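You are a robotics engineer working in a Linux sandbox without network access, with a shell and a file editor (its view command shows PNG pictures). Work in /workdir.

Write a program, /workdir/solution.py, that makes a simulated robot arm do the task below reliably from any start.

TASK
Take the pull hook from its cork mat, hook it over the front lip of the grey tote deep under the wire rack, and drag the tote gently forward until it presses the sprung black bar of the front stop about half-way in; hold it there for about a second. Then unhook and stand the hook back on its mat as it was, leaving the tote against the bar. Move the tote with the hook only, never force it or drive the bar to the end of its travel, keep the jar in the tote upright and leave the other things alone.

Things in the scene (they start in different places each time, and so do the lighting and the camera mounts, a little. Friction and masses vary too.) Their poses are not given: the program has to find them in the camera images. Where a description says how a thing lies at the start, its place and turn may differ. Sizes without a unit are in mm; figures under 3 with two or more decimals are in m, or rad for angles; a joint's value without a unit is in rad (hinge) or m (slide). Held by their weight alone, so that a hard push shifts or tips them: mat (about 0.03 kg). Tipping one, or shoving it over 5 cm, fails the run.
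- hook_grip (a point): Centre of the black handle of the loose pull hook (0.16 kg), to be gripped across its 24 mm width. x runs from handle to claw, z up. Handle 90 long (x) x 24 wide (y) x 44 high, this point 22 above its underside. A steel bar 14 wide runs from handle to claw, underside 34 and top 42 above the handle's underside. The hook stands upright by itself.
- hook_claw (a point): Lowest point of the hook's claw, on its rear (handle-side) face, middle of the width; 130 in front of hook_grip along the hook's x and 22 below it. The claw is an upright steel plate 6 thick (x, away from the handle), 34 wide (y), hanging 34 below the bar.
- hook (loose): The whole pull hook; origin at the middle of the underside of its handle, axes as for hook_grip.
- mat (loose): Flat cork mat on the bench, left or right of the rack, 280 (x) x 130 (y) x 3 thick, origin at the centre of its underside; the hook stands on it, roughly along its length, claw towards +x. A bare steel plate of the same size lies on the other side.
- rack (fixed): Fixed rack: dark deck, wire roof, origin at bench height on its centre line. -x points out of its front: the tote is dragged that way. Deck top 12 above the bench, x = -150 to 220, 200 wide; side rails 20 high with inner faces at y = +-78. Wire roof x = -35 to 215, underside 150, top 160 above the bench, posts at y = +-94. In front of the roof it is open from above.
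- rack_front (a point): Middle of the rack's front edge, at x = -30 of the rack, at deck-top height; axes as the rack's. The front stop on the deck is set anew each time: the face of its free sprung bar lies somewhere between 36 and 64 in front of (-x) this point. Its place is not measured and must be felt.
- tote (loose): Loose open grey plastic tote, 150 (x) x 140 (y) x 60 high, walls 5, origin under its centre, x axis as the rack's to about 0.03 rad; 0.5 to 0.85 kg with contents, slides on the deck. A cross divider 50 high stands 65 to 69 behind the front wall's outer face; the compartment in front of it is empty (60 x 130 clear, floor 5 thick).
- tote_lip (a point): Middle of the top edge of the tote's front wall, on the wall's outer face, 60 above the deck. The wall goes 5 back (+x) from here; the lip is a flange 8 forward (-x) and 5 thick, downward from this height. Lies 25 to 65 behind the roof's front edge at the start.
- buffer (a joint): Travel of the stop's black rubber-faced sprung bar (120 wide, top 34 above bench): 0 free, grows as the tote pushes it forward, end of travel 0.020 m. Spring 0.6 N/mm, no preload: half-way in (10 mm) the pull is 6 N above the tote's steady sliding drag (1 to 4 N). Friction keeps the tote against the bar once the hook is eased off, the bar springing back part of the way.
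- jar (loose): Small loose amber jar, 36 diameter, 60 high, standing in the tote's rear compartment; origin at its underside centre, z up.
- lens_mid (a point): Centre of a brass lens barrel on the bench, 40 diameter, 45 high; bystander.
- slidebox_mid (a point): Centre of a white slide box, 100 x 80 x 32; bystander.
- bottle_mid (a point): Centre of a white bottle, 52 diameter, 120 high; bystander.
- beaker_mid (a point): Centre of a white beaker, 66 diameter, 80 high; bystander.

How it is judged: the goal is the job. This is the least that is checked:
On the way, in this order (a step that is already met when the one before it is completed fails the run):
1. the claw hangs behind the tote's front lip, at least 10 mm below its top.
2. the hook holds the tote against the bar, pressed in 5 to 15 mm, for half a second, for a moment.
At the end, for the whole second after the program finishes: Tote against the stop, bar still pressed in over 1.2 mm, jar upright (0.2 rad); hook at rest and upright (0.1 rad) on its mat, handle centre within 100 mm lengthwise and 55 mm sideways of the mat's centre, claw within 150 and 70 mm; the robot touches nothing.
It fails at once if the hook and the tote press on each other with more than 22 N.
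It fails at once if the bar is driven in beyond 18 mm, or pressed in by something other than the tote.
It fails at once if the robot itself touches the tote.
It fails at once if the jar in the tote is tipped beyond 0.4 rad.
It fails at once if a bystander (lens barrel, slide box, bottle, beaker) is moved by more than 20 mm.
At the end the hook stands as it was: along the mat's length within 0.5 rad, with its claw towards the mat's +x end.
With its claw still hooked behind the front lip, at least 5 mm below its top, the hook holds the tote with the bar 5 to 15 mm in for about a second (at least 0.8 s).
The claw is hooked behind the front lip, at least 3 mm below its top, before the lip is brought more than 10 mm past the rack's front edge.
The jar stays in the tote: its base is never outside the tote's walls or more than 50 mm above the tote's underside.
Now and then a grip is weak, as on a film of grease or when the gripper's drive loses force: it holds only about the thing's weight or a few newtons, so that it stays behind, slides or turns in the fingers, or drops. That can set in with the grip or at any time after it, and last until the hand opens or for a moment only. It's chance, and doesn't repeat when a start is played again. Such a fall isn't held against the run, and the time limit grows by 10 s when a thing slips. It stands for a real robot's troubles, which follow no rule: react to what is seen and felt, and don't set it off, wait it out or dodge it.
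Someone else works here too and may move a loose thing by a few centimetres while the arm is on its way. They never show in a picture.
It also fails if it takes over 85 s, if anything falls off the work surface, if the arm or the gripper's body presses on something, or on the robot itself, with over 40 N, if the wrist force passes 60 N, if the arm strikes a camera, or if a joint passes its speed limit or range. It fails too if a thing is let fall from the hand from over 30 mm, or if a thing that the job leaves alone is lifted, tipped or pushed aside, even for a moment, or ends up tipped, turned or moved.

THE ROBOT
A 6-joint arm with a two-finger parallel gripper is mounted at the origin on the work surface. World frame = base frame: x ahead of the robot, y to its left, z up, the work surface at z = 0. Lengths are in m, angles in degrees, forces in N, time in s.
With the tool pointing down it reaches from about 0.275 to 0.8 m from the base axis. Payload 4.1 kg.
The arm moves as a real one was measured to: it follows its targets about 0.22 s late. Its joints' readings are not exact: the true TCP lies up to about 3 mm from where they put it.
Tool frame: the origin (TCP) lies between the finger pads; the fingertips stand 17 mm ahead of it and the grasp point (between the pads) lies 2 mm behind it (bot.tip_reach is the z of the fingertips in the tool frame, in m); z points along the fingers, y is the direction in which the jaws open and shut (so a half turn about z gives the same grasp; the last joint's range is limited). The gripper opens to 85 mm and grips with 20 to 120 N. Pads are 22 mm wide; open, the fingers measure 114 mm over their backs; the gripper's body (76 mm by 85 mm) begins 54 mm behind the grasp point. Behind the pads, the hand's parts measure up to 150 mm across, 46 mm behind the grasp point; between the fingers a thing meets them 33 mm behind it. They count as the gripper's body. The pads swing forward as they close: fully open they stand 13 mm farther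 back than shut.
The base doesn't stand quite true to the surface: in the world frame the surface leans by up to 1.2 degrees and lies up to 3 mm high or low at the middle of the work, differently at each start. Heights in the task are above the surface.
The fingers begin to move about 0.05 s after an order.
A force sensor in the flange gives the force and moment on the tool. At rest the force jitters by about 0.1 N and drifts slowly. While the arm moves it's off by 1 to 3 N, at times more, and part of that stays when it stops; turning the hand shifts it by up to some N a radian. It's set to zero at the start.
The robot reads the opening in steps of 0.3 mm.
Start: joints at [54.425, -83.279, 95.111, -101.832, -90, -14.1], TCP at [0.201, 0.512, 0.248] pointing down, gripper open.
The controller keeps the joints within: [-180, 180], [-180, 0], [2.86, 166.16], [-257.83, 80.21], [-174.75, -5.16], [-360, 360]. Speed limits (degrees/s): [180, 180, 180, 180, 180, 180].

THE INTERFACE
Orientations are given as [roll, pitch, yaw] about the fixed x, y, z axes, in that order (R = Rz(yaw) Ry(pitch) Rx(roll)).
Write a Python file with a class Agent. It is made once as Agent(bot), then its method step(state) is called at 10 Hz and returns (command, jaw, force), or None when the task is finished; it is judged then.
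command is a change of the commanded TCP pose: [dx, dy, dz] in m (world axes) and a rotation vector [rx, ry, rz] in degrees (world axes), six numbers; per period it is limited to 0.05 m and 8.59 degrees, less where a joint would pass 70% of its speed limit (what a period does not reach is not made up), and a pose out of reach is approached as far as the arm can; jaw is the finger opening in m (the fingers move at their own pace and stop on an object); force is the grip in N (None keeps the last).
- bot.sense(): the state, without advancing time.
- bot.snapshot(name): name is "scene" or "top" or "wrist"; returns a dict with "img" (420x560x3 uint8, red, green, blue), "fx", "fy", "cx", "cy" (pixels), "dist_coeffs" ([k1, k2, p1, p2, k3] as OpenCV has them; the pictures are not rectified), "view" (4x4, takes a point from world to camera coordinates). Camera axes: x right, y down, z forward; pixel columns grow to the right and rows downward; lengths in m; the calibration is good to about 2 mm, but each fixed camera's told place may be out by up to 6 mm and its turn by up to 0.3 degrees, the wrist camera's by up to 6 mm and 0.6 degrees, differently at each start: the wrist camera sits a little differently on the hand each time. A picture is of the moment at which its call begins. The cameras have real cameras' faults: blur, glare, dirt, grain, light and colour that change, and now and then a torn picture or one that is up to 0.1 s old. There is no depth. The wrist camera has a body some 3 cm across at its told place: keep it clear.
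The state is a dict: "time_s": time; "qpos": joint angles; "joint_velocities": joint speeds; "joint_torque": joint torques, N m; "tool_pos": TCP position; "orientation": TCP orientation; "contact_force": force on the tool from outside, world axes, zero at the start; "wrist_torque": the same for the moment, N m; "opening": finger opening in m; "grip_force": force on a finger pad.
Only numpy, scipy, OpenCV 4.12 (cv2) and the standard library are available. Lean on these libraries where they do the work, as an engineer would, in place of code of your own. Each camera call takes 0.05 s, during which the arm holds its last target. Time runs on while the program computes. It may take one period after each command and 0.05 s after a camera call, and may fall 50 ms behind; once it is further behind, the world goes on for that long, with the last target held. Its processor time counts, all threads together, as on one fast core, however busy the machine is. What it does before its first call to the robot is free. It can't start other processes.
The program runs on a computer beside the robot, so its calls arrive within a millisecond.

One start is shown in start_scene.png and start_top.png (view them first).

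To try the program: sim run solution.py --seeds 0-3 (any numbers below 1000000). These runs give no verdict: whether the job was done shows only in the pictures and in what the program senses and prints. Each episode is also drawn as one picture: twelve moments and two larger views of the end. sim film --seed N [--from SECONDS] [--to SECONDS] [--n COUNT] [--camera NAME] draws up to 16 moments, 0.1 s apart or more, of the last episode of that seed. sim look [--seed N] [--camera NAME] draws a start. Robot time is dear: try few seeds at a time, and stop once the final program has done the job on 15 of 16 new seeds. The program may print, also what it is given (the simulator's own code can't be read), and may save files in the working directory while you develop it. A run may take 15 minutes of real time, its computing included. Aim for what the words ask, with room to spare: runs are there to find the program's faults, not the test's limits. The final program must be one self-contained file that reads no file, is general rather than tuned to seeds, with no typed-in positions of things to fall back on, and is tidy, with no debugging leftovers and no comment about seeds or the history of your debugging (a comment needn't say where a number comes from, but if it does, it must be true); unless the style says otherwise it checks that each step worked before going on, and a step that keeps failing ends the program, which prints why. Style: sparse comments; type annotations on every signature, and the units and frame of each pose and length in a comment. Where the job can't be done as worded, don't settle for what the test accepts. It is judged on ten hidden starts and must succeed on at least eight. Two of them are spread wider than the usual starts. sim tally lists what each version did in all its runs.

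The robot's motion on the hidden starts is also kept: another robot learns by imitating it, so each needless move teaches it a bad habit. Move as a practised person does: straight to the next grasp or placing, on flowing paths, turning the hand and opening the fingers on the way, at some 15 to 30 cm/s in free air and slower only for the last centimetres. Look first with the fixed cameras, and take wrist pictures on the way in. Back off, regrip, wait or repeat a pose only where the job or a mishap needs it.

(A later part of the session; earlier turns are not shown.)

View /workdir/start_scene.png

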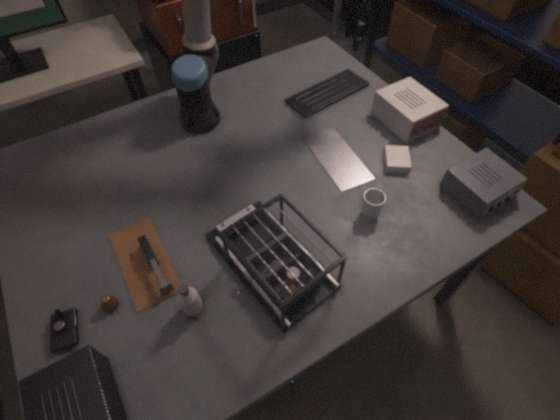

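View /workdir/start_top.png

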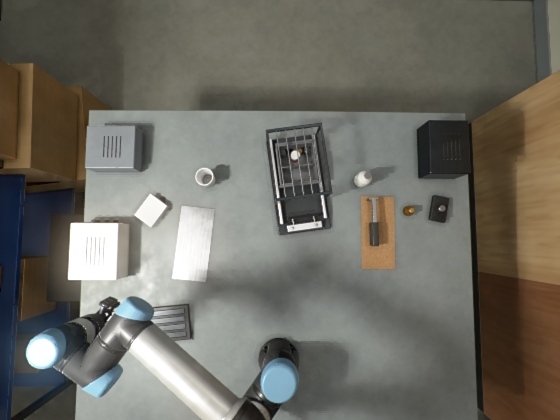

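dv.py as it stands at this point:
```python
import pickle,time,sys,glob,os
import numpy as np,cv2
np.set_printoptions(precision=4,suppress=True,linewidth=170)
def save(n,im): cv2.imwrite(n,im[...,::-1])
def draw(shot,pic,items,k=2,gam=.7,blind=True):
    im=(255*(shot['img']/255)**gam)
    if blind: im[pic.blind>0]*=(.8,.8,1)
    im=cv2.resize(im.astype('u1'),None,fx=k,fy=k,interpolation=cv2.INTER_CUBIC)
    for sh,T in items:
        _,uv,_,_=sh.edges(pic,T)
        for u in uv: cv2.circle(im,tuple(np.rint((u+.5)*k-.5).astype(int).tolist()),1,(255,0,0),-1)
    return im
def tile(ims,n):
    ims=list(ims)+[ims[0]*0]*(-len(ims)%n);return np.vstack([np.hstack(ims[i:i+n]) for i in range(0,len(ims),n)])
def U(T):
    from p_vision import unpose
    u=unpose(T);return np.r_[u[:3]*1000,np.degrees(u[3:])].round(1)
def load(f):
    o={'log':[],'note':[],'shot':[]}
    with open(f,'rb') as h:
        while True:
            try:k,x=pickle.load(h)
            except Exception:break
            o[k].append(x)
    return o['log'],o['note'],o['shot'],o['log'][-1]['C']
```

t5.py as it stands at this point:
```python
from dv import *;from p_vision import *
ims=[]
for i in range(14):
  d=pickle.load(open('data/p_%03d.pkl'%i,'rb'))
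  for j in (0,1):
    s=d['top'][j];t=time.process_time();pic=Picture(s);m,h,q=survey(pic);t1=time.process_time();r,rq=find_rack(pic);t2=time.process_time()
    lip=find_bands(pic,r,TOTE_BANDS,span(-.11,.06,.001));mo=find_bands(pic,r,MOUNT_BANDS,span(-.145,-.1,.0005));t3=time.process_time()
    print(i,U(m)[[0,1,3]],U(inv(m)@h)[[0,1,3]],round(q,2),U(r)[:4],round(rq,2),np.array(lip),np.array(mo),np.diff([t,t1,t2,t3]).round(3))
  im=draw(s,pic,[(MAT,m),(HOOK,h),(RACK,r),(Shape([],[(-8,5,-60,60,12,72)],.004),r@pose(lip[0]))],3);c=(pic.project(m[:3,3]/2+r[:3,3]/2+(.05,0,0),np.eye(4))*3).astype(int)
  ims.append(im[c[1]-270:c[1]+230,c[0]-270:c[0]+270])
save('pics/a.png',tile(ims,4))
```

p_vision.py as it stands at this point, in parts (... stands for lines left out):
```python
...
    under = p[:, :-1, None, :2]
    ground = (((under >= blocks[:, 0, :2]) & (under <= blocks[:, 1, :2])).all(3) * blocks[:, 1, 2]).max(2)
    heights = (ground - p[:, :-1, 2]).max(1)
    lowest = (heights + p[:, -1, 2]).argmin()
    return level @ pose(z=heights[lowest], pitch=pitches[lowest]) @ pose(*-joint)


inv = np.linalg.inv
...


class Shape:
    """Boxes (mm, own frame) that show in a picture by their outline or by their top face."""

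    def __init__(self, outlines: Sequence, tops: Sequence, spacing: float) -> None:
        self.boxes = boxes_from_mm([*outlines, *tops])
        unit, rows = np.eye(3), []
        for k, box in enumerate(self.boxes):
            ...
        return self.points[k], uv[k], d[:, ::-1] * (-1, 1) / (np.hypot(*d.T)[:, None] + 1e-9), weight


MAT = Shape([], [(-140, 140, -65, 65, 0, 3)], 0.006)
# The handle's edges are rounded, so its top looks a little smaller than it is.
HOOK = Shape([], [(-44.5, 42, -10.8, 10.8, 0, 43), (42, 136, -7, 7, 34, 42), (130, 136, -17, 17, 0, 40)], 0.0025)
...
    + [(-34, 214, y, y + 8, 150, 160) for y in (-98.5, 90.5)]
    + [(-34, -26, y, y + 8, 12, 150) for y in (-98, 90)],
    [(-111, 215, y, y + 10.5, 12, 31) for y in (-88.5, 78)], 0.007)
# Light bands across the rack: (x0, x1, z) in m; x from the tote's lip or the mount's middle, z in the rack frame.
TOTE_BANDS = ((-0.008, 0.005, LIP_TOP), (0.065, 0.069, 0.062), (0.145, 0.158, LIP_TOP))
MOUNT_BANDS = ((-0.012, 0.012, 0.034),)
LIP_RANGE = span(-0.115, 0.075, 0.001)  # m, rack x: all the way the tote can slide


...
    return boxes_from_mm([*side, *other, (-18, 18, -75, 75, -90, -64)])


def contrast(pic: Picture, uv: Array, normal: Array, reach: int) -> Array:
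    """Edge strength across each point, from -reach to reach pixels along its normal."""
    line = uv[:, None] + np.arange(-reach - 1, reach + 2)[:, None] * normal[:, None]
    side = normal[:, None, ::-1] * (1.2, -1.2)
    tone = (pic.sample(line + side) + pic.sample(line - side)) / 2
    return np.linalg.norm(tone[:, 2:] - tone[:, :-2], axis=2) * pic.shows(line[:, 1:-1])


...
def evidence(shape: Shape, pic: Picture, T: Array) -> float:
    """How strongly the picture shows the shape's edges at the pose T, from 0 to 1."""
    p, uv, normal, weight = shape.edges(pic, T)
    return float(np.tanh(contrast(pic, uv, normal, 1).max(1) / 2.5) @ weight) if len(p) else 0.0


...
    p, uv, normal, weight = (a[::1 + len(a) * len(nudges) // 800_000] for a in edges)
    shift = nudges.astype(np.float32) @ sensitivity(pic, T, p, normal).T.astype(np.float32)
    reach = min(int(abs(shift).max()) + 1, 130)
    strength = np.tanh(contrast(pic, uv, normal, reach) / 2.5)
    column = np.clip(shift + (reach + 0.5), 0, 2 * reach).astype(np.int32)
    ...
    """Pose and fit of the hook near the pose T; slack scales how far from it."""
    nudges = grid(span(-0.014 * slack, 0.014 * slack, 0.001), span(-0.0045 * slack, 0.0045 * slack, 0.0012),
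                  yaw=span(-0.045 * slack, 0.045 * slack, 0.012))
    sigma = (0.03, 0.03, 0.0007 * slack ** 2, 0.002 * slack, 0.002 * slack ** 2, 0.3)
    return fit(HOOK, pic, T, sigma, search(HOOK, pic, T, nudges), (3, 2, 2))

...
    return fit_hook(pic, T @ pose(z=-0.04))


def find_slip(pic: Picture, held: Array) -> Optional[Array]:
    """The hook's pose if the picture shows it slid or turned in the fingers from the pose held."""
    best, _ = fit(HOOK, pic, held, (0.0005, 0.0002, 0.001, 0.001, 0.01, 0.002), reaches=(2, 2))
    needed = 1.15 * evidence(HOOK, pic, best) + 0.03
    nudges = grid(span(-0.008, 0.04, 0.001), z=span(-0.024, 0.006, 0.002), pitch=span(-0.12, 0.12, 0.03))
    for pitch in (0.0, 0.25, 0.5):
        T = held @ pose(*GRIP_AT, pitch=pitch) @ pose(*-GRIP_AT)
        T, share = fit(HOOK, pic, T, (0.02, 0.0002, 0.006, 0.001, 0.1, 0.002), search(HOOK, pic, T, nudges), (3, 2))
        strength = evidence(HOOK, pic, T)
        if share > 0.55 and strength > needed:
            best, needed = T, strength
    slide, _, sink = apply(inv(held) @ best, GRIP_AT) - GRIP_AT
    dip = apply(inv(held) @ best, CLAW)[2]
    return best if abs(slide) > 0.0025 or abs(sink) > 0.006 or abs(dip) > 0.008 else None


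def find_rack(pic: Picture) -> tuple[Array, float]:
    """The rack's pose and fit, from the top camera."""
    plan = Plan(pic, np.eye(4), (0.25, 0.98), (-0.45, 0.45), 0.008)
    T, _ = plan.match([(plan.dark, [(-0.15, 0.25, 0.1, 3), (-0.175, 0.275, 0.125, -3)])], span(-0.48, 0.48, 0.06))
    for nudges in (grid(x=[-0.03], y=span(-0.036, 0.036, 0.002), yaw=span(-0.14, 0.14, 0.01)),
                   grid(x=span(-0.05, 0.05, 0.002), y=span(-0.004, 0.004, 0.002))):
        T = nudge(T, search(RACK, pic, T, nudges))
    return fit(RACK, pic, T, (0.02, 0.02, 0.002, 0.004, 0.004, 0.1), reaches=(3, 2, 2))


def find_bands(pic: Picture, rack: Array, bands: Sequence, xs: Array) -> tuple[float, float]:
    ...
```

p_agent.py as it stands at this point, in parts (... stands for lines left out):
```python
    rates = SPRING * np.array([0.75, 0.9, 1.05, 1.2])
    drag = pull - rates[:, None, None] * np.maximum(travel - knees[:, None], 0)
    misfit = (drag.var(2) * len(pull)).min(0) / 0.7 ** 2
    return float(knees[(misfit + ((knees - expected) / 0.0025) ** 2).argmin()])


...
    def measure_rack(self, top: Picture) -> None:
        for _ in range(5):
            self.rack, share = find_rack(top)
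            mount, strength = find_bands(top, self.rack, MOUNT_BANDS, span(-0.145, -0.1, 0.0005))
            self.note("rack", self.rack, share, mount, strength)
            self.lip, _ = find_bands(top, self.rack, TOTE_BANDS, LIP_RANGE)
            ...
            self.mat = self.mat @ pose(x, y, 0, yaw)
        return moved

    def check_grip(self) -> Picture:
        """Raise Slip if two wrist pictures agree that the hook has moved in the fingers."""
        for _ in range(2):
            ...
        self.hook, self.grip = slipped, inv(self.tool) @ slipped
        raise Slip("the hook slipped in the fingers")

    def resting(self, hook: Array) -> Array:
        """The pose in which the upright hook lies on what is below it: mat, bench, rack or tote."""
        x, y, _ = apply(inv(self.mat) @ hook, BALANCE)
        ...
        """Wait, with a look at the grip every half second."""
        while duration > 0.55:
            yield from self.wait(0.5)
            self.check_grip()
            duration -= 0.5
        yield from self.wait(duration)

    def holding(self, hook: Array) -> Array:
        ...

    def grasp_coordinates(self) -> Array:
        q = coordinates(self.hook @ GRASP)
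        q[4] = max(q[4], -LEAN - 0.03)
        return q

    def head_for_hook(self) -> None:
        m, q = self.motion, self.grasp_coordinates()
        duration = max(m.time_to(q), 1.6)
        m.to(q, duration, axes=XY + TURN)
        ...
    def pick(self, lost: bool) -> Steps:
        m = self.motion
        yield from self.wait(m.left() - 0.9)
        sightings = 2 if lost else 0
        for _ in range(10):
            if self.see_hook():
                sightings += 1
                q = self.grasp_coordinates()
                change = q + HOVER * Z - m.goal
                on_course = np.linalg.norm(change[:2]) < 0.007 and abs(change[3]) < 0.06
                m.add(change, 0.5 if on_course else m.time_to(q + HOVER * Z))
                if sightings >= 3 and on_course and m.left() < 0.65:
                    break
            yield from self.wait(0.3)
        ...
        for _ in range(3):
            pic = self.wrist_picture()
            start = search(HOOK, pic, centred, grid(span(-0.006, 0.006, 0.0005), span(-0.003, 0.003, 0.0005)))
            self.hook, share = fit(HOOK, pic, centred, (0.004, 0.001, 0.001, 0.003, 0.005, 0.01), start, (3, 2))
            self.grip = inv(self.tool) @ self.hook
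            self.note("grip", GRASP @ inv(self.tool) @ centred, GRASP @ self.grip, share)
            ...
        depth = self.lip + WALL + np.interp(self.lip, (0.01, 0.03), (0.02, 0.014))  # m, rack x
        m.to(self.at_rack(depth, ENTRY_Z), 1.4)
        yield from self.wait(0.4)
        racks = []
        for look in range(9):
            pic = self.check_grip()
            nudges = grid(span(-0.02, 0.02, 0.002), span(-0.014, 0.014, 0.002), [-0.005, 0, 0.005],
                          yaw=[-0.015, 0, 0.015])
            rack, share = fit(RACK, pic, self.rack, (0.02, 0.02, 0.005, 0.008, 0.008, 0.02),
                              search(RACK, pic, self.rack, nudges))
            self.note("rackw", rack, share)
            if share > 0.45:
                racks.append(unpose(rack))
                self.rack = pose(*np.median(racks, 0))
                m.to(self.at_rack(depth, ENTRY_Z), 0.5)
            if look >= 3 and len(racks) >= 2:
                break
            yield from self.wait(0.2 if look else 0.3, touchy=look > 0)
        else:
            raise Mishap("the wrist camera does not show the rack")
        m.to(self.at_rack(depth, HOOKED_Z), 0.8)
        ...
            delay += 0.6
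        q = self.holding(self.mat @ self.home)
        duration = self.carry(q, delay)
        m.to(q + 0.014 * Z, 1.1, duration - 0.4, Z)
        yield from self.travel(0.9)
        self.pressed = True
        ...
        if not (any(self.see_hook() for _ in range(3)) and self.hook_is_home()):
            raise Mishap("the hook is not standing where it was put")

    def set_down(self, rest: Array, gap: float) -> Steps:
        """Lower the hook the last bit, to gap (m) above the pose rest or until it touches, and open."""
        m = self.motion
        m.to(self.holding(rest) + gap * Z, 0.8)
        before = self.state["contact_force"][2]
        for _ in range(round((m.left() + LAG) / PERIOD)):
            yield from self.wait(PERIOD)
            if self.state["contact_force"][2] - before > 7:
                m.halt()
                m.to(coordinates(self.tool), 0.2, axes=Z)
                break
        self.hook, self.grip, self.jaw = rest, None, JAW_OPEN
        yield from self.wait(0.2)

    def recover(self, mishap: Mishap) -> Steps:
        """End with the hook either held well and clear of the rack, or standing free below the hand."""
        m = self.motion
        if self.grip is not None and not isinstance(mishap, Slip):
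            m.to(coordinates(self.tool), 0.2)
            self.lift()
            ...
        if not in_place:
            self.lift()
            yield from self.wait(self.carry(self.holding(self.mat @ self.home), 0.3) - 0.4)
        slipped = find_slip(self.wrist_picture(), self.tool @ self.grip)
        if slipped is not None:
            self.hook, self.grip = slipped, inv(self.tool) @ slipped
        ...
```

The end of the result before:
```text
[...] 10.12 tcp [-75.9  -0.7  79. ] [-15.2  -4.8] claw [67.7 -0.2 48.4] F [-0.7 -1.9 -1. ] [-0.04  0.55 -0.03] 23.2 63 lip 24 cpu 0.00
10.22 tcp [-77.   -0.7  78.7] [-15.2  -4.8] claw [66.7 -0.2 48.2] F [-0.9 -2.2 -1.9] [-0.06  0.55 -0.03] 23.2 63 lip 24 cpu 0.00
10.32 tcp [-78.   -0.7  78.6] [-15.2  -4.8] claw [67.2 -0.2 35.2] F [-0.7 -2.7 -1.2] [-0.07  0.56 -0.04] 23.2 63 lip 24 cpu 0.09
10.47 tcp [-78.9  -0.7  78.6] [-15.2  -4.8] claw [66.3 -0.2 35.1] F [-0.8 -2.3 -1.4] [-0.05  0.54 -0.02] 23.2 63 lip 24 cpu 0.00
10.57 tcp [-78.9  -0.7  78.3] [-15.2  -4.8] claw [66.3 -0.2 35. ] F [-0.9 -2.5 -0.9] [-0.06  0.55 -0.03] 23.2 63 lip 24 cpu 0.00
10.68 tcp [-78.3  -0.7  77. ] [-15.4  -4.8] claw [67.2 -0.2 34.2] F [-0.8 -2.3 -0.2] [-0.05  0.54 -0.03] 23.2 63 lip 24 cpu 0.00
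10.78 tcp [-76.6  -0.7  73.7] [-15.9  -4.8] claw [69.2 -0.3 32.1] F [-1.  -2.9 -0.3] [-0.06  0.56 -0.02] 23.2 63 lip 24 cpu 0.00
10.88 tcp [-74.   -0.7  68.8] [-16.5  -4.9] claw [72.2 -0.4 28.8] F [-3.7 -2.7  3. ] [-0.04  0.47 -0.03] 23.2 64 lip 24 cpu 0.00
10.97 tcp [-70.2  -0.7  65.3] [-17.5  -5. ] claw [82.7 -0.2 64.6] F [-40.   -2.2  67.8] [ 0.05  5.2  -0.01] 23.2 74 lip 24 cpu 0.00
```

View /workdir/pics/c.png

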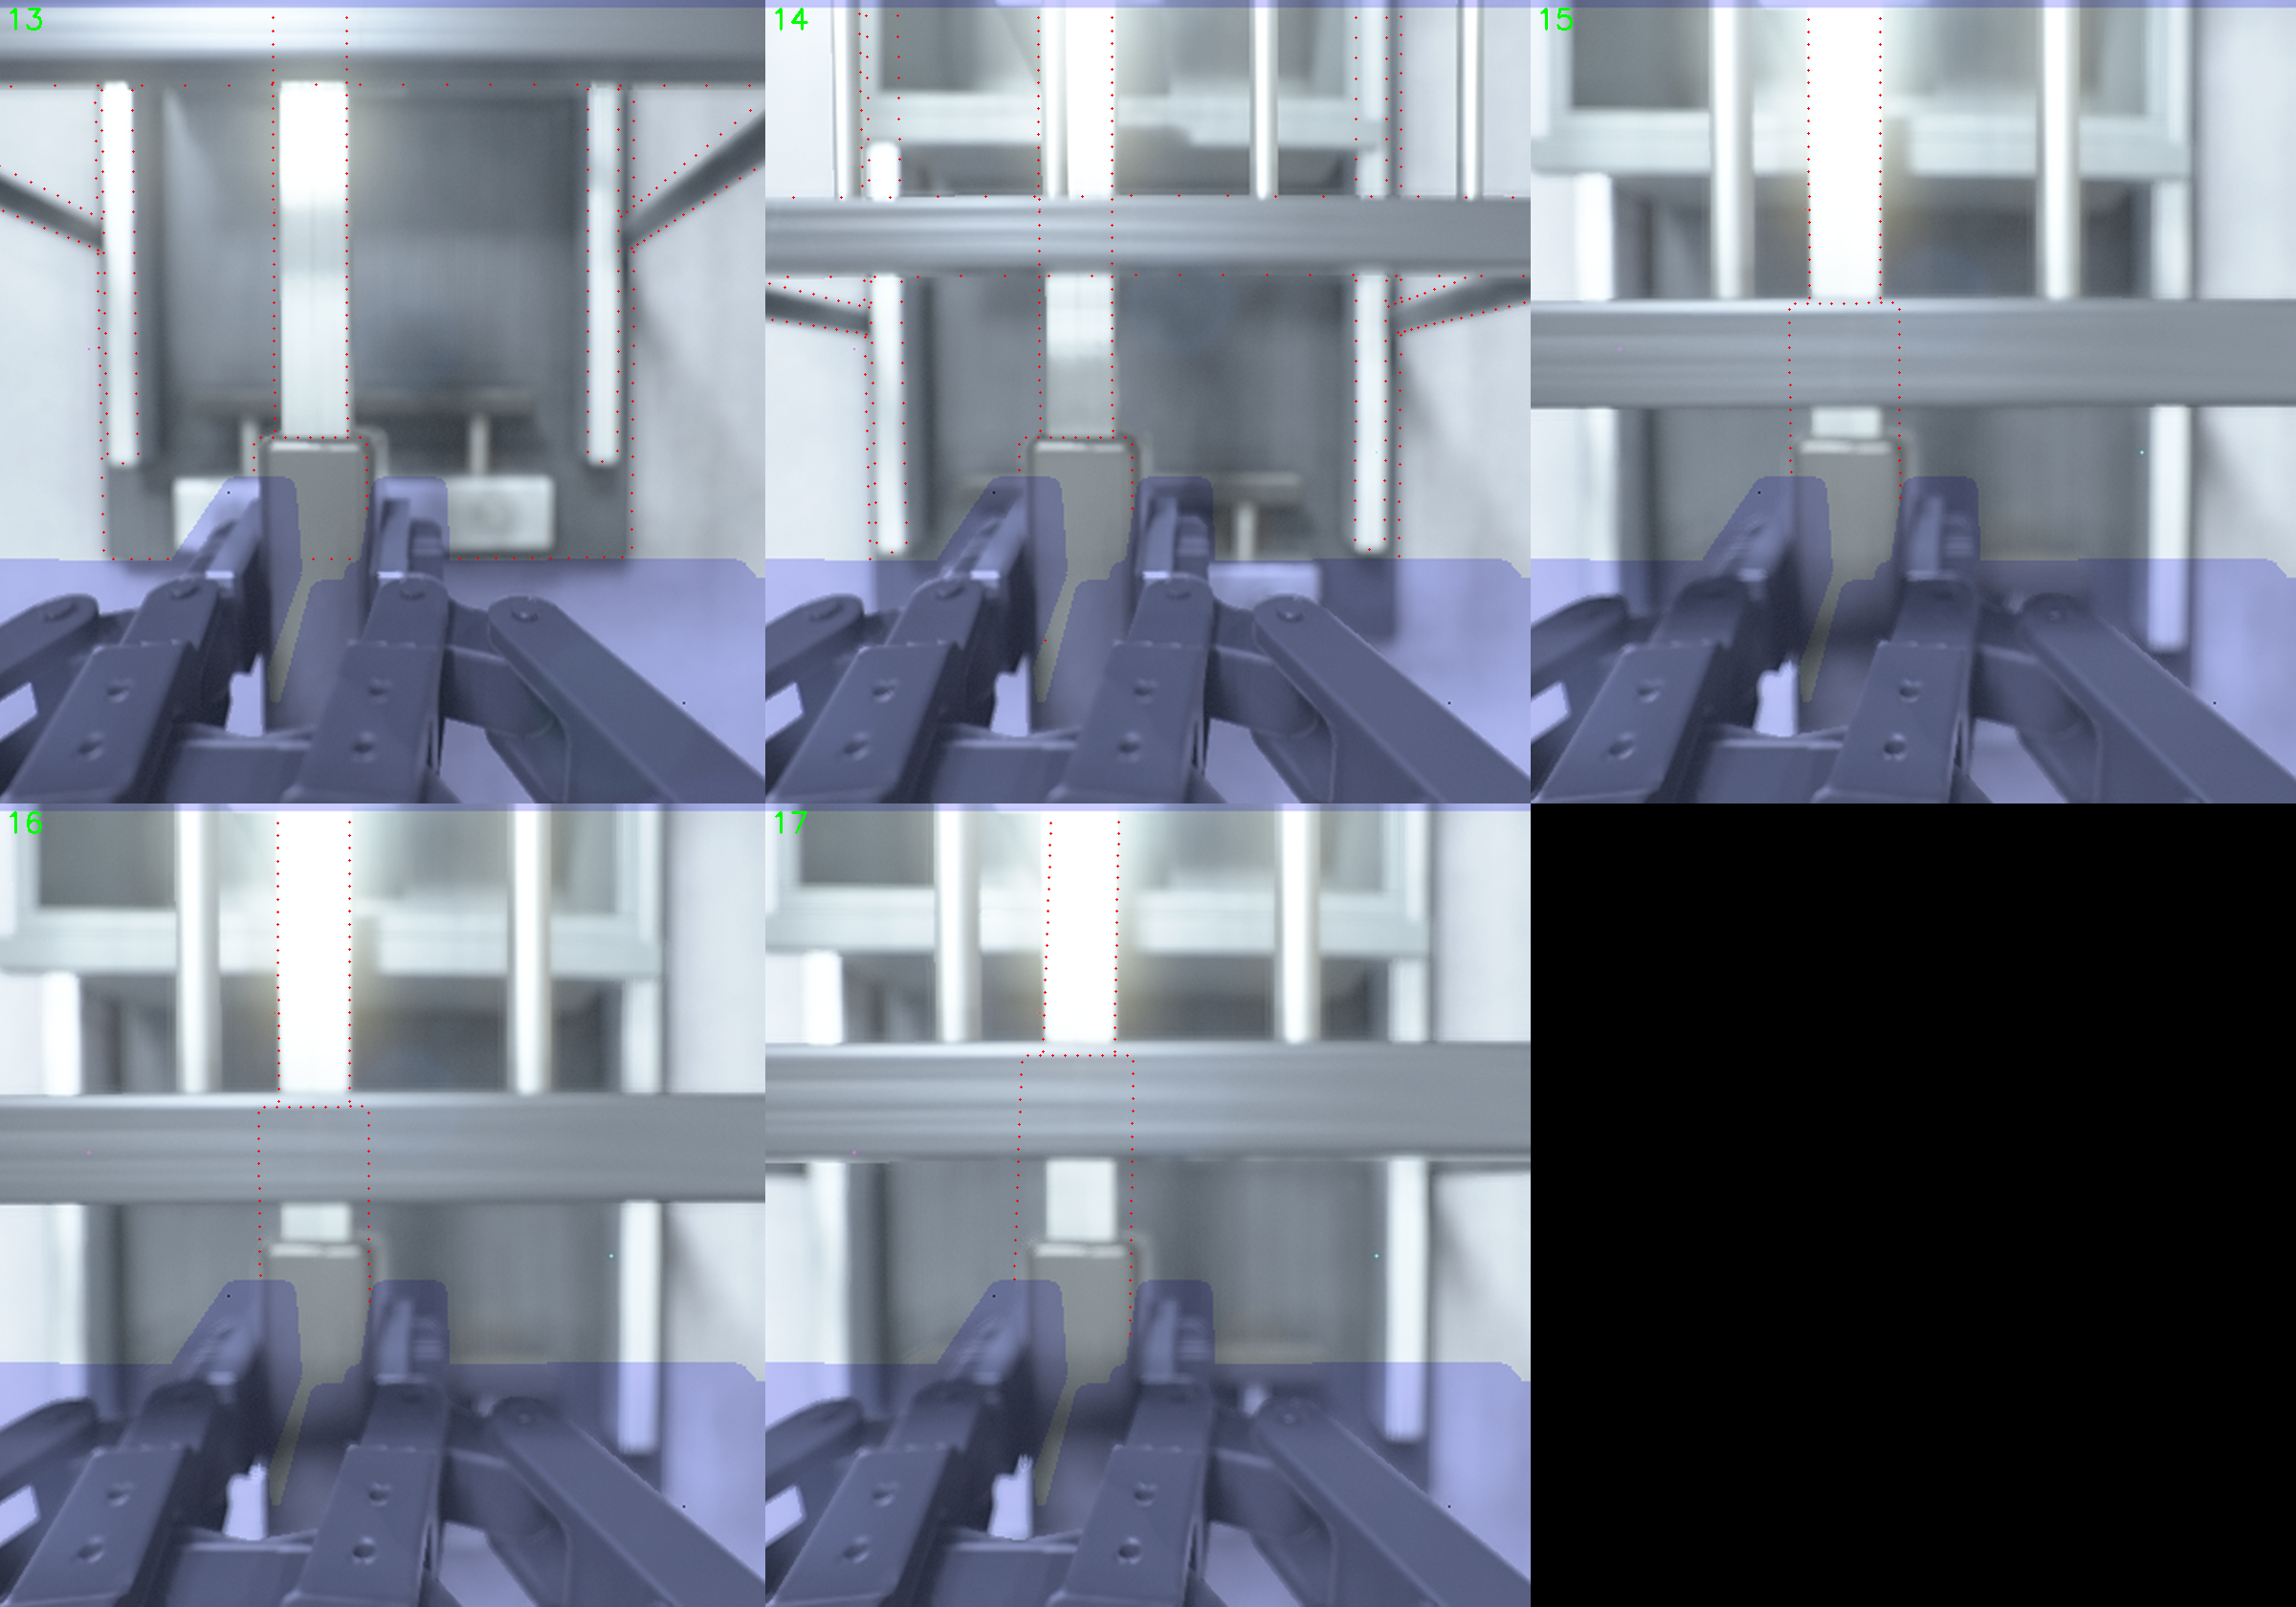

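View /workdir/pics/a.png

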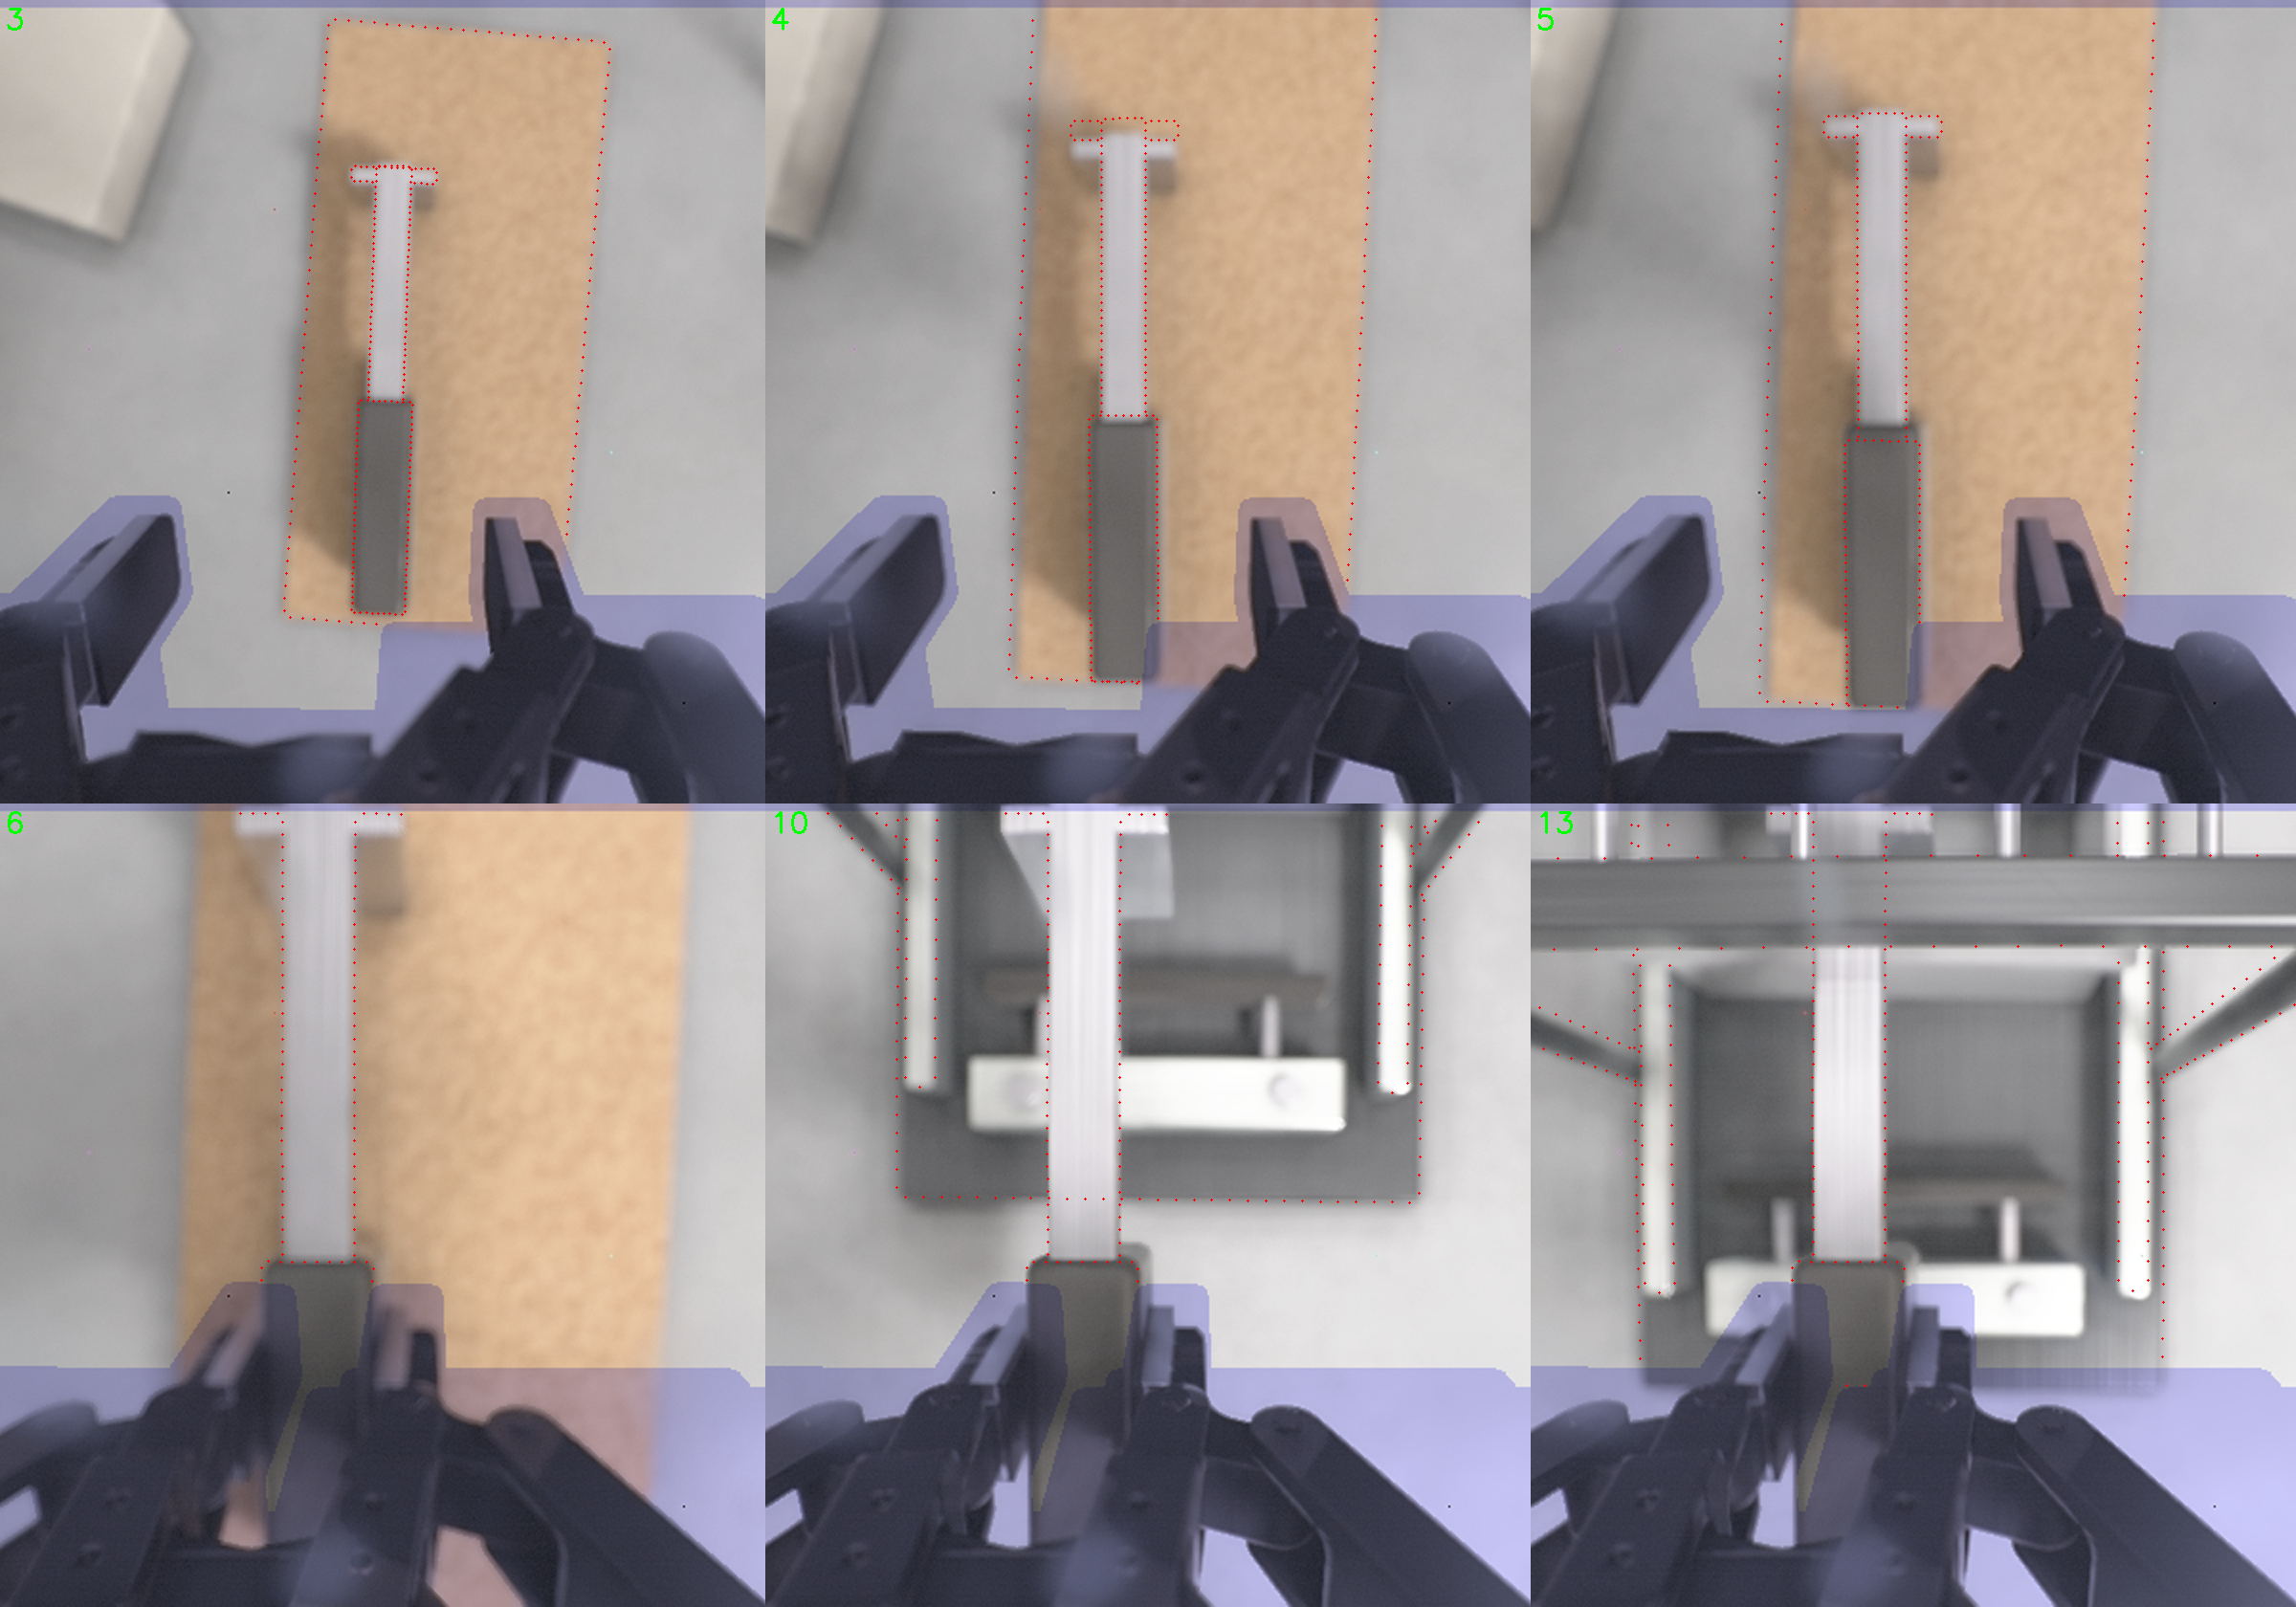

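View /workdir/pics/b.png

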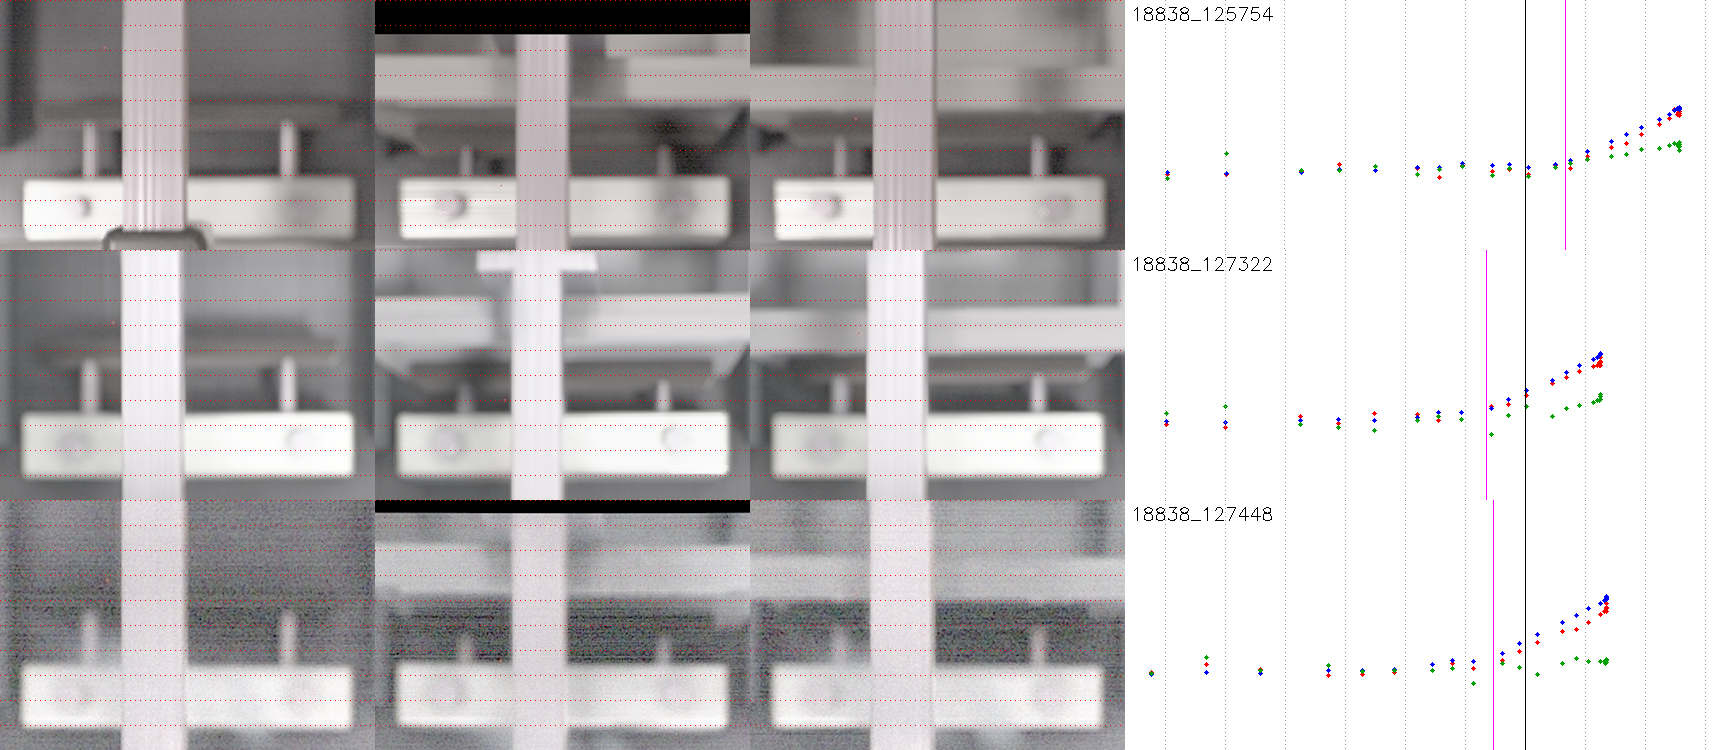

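```bash
cd /workdir; export OPENBLAS_NUM_THREADS=1; python3 - <<'E'
def rep(a,b,n=1):
    global s
    assert s.count(a)==n,(a,s.count(a))
    s=s.replace(a,b)
def cut(a,b,new):
    global s
    i=s.index(a);j=s.index(b,i);s=s[:i]+new+s[j:]
s=open('p_vision.py').read()
rep('''    """Boxes (mm, own frame) that show in a picture by their outline or by their top face."""

    def __init__(self, outlines: Sequence, tops: Sequence, spacing: float) -> None:
''','''    """Boxes (mm, own frame) that show by their outline or their top face, with edge points spacing (m) apart."""

    def __init__(self, outlines: Sequence, tops: Sequence, spacing: float, colours: Array = np.eye(3)) -> None:
        self.colours = np.array(colours, np.float32)  # rows: the mixes of red, green and blue its edges show in
''')
rep("MAT = Shape([], [(-140, 140, -65, 65, 0, 3)], 0.006)","MAT = Shape([], [(-140, 140, -65, 65, 0, 3)], 0.006, np.array([[1.5, 0, -1.5]]))")
rep("def contrast(pic: Picture, uv","def contrast(shape: Shape, pic: Picture, uv")
rep("contrast(pic, uv","contrast(shape, pic, uv",3)
rep("    return np.linalg.norm(tone[:, 2:] - tone[:, :-2], axis=2) * pic.shows(line[:, 1:-1])","    return np.linalg.norm((tone[:, 2:] - tone[:, :-2]) @ shape.colours.T, axis=2) * pic.shows(line[:, 1:-1])")
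rep("0.0007 * slack ** 2","0.001 * slack ** 2")
cut("def find_slip","def find_rack",'''def find_slip(pic: Picture, held: Array) -> Optional[Array]:
    """The hook's pose if the picture shows it slid or turned in the fingers from the pose held."""
    # Patches (m, hook frame) either side of where the black handle meets the steel bar.
    patches = np.array([[(x + dx, y, 0.042) for dx in (0, 0.001, 0.002) for y in (-0.003, 0, 0.003)]
                        for x in (0.036, 0.0455)])
    uv = pic.project(patches, held)
    if not pic.shows(uv[1]).all():
        return None
    handle, bar = pic.sample(uv).mean((1, 2))
    slides, pitches = ((-0.003, 0.003), [0.0]) if bar > 1.12 * handle else ((-0.008, 0.04), [0.0, 0.25, 0.5])
    nudges = grid(span(*slides, 0.001), z=span(-0.024, 0.006, 0.002), pitch=span(-0.12, 0.18, 0.03))
    best, _ = fit(HOOK, pic, held, (0.001, 0.0005, 0.001, 0.001, 0.01, 0.003), reaches=(3, 2))
    needed = 1.15 * evidence(HOOK, pic, best) + 0.03
    for pitch in pitches:
        T = held @ pose(*GRIP_AT, pitch=pitch) @ pose(*-GRIP_AT)
        T, share = fit(HOOK, pic, T, (0.02, 0.0002, 0.006, 0.001, 0.1, 0.002), search(HOOK, pic, T, nudges), (3, 2))
        strength = evidence(HOOK, pic, T)
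        if share > 0.55 and strength > needed:
            best, needed = T, strength
    slide, _, sink = apply(inv(held) @ best, GRIP_AT) - GRIP_AT
    dip = apply(inv(held) @ best, CLAW)[2]
    return best if abs(slide) > 0.0035 or abs(sink) > 0.007 or abs(dip) > 0.009 else None


''')
rep('''    lowest = (heights + p[:, -1, 2]).argmin()
    return level @ pose(z=heights[lowest], pitch=pitches[lowest]) @ pose(*-joint)
''','''    energy = heights + p[:, -1, 2]
    k = abs(pitches - unpose(hook)[4]).argmin()
    for _ in pitches:
        low = max(k - 3, 0)
        k = low + energy[low:k + 4].argmin()
    return level @ pose(z=heights[k], pitch=pitches[k]) @ pose(*-joint)
''')
rep("# Light bands","ROOF = boxes_from_mm([(-39, 0, -100, 100, 150, 160), (0, 60, -100, 100, 150, 160)])  # its front part, with room\n# Light bands")
rep("HOVER = ","DEEPEST = -0.064  # m, rack x of the TCP up to which the hand clears the roof\nHOVER = ")
open('p_vision.py','w').write(s)

s=open('p_agent.py').read()
cut("    def check_grip","    def resting",'''    def see_slip(self) -> tuple[Picture, Optional[Array]]:
        """A wrist picture with the hook marked blind, and the hook's pose in the tool frame if it has slipped."""
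        pic = self.wrist_picture()
        self.hook = self.tool @ self.grip
        hand = pic.blind.copy()
        if np.linalg.norm(self.claw()[:2] - (0.05, 0)) < 0.16:
            pic.cover(ROOF, self.rack)
        slipped = find_slip(pic, self.hook)
        self.note("held", None if slipped is None else inv(self.hook) @ slipped)
        pic.blind = hand
        pic.cover(HOOK.boxes, self.hook)
        return pic, None if slipped is None else inv(self.tool) @ slipped

    def check_grip(self) -> Picture:
        """Raise Slip if two wrist pictures agree that the hook has moved in the fingers."""
        for _ in range(2):
            pic, slipped = self.see_slip()
            if slipped is None:
                return pic
        self.hook, self.grip = self.tool @ slipped, slipped
        raise Slip("the hook slipped in the fingers")

''')
rep('''        q[4] = max(q[4], -LEAN - 0.03)
''','''        q[4] = max(q[4], -LEAN - 0.03)
        x, y, _ = apply(inv(self.rack), q[:3])
        if self.bar and abs(y) < 0.1 and x > DEEPEST:
            q[:3] -= (x - DEEPEST) * self.hook[:3, 0]
''')
rep("(0.004, 0.001, 0.001, 0.003, 0.005, 0.01), start","(0.004, 0.001, 0.0015, 0.003, 0.005, 0.01), start")
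rep('''        sightings = 2 if lost else 0
''','''        heights = [self.hook[2, 3]] * (2 if lost else 0)
''')
rep('''                sightings += 1
''','''                heights.append(self.hook[2, 3])
                self.hook[2, 3] = np.median(heights[-3:])
''')
rep("if sightings >= 3 and","if len(heights) >= 3 and")
rep('''                racks.append(unpose(rack))
''','''                racks.append(unpose(rack))
                mount, strength = find_bands(pic, rack, MOUNT_BANDS, MOUNT_RANGE)
                self.note("mount", mount, strength)
                if strength > 1.5:
                    bars.append(mount + MOUNT_TO_BAR)
                    self.bar = float(np.median(bars))
''')
rep("        racks = []\n","        racks, bars = [], [self.bar]\n")
rep("MOUNT_BANDS, span(-0.145, -0.1, 0.0005))","MOUNT_BANDS, MOUNT_RANGE)")
rep("/ 0.0025) ** 2","/ 0.003) ** 2")
rep("m.to(q + 0.014 * Z, 1.1, duration - 0.4, Z)","m.to(q + 0.008 * Z, 1.2, duration - 0.4, Z)")
rep('''        self.check_grip()
        yield from self.wait(m.left() - 0.3)
        yield from self.set_down(self.mat @ self.home, 0.0006)''','''        self.check_grip()
        yield from self.wait(m.left() - 0.2)
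        yield from self.set_down(self.mat @ self.home, 0.0006)''')
cut("    def set_down","    def recover",'''    def set_down(self, rest: Array, gap: float) -> Steps:
        """Creep down to gap (m) above the hook pose rest, or until the hook touches, and let go."""
        m = self.motion
        start = self.state["contact_force"][2]
        drop = max(m.goal[2] - self.holding(rest)[2] - gap, 0.0)
        count = int(drop / 0.0011) + 1
        for k in range(count + round(LAG / PERIOD)):
            if k < count:
                m.add(-drop / count * Z, PERIOD)
            yield from self.wait(PERIOD)
            if self.state["contact_force"][2] - start > 10:
                m.halt()
                m.to(coordinates(self.tool) + 0.001 * Z, PERIOD, axes=Z)
                break
        self.hook, self.grip, self.jaw = rest, None, JAW_OPEN
        yield from self.wait(0.2)

''')
s=s[:s.index("        slipped = find_slip(self.wrist_picture()")]+'''        _, slipped = self.see_slip()
        if slipped is not None:
            self.hook, self.grip = self.tool @ slipped, slipped
        rest = self.resting(self.hook) if in_place else self.mat @ self.home
        q = self.holding(rest)
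        q[2] = min(q[2] + 0.018, m.goal[2])
        m.to(q, 0.5 + 10 * abs(q[2] - m.goal[2]))
        yield from self.wait(m.left() - 0.1)
        yield from self.set_down(rest, 0.003)
'''
open('p_agent.py','w').write(s)
s=open('p_vision.py').read()
rep("LIP_RANGE =","MOUNT_RANGE = span(-0.145, -0.1, 0.0005)  # m, rack x: all the places the stop can be set to\nLIP_RANGE =")
open('p_vision.py','w').write(s)
E
cat > replay.py <<'E'
# offline: mat fits and slip checks on recorded pictures
from dv import *;from p_vision import *
for f in sys.argv[1:]:
    log,notes,shots,C=load(f);out=[];m=None;n=0
    for t,k,a in notes:
        s=shots[k]
        if a[0]=='survey': m=survey(Picture(s))[0]
        if s['name']!='wrist' or a[0] not in('mat','held'):continue
        pic=Picture(s,C);T=tool_pose(s['st']);pic.cover(hand_boxes(s['st']['opening']),T)
        if a[0]=='mat' and t<6:
            m2,q=find_mat(pic,m);out.append('%.1f/%.2f'%(m2[2,3]*1000,q))
            if q>.7:m=m2
        if a[0]=='held':
            l=[l for l in log if l['time_s']<t-.001][-1]
            if l['grip'] is None: continue
            h=T@l['grip'];n+=1
            if np.linalg.norm(apply(inv(l['rack'])@h,CLAW)[:2]-(.05,0))<.16:pic.cover(ROOF,l['rack'])
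            r=find_slip(pic,h)
            if r is not None:out.append('SLIP #%d %s'%(k,U(inv(h)@r)))
    print(f,n,*out)
E
python3 replay.py data/r_* data/o/r_*; python3 t5.py | cut -c1-70 | awk 'NR%2'
```

```text
data/r_18838_123818.pkl 9 -4.7/1.00 -3.9/1.00 -3.5/1.00 -3.6/1.00 SLIP #14 [-3.3  0.  -3.7  0.   2.4 -0. ]
data/r_18838_125754.pkl 28 -4.0/1.00 -4.0/1.00 -4.2/1.00 -4.1/0.98
data/r_18838_127322.pkl 25 0.6/1.00 0.6/1.00 0.5/0.80 0.6/0.79
data/r_18838_127448.pkl 31 5.1/0.96 5.5/0.96 5.0/0.88 5.1/0.86
data/o/r_18615_127077.pkl 33 2.9/1.00 3.0/1.00 2.7/1.00 2.8/1.00 SLIP #25 [ 4.2  0.1 -0.4  0.   0.5 -0. ]
data/o/r_18617_126744.pkl 30 7.6/1.00 7.6/1.00 7.6/1.00 7.6/1.00
data/o/r_18617_126888.pkl 28 0.7/1.00 1.0/1.00 0.9/0.99 1.0/0.50
data/o/r_18617_126953.pkl 35 -7.5/0.97 -7.6/0.97 -7.5/0.89 -7.3/0.86
0 [419.  232.4  -4.2] [-27.4   2.1  -6. ] 0.86 [572.5 -20.6  -0.2   7.
1 [ 411.5 -347.    -1.5] [  53.6   -6.3 -178.4] 0.92 [ 608.7 -147.6   
2 [ 377.2 -337.5   -3.8] [  79.    22.7 -162.2] 0.86 [636.6 -66.8   0.
3 [456.3 438.2  -5.5] [-58.6   6.2  -6.4] 0.97 [636.2  76.1   0.5  -7.
4 [538.7 259.9   1.5] [-56.5  28.7   2.2] 0.97 [673.8   5.2  -0.9  -7.
5 [ 363.  -255.    -7.7] [ -6.9 -19.4  22.5] 0.81 [607.4  88.   -1.5  
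6 [ 469.1 -299.2    8.3] [-14.1  24.5 -24.2] 0.75 [642.9  27.6  -1.   
7 [ 322.4 -313.4   -1. ] [  76.8   14.6 -164.1] 0.8 [654.8 -48.7  -0.1
8 [465.8 285.    3.6] [-34.1 -22.6  18.3] 0.86 [644.3  36.8  -0.7   4.
9 [481.9 316.3   2.4] [-73.6  21.6   2.2] 0.82 [563.1  54.5  -0.1   4.
10 [ 464.1 -293.9    0.9] [  26.8   16.5 -156.9] 0.59 [638.8 -89.2  -0
11 [ 419.  -324.9    7.1] [ 39.    7.  178.5] 0.81 [638.5 -46.3  -0.3 
12 [ 401.1 -217.8   -5.7] [-22.    4.5  -1.1] 0.95 [542.8 163.5  -0.4 
13 [407.9 370.3  -0.3] [-15.9 -22.6   3.5] 0.97 [604.7  82.9  -0.3  -4
```

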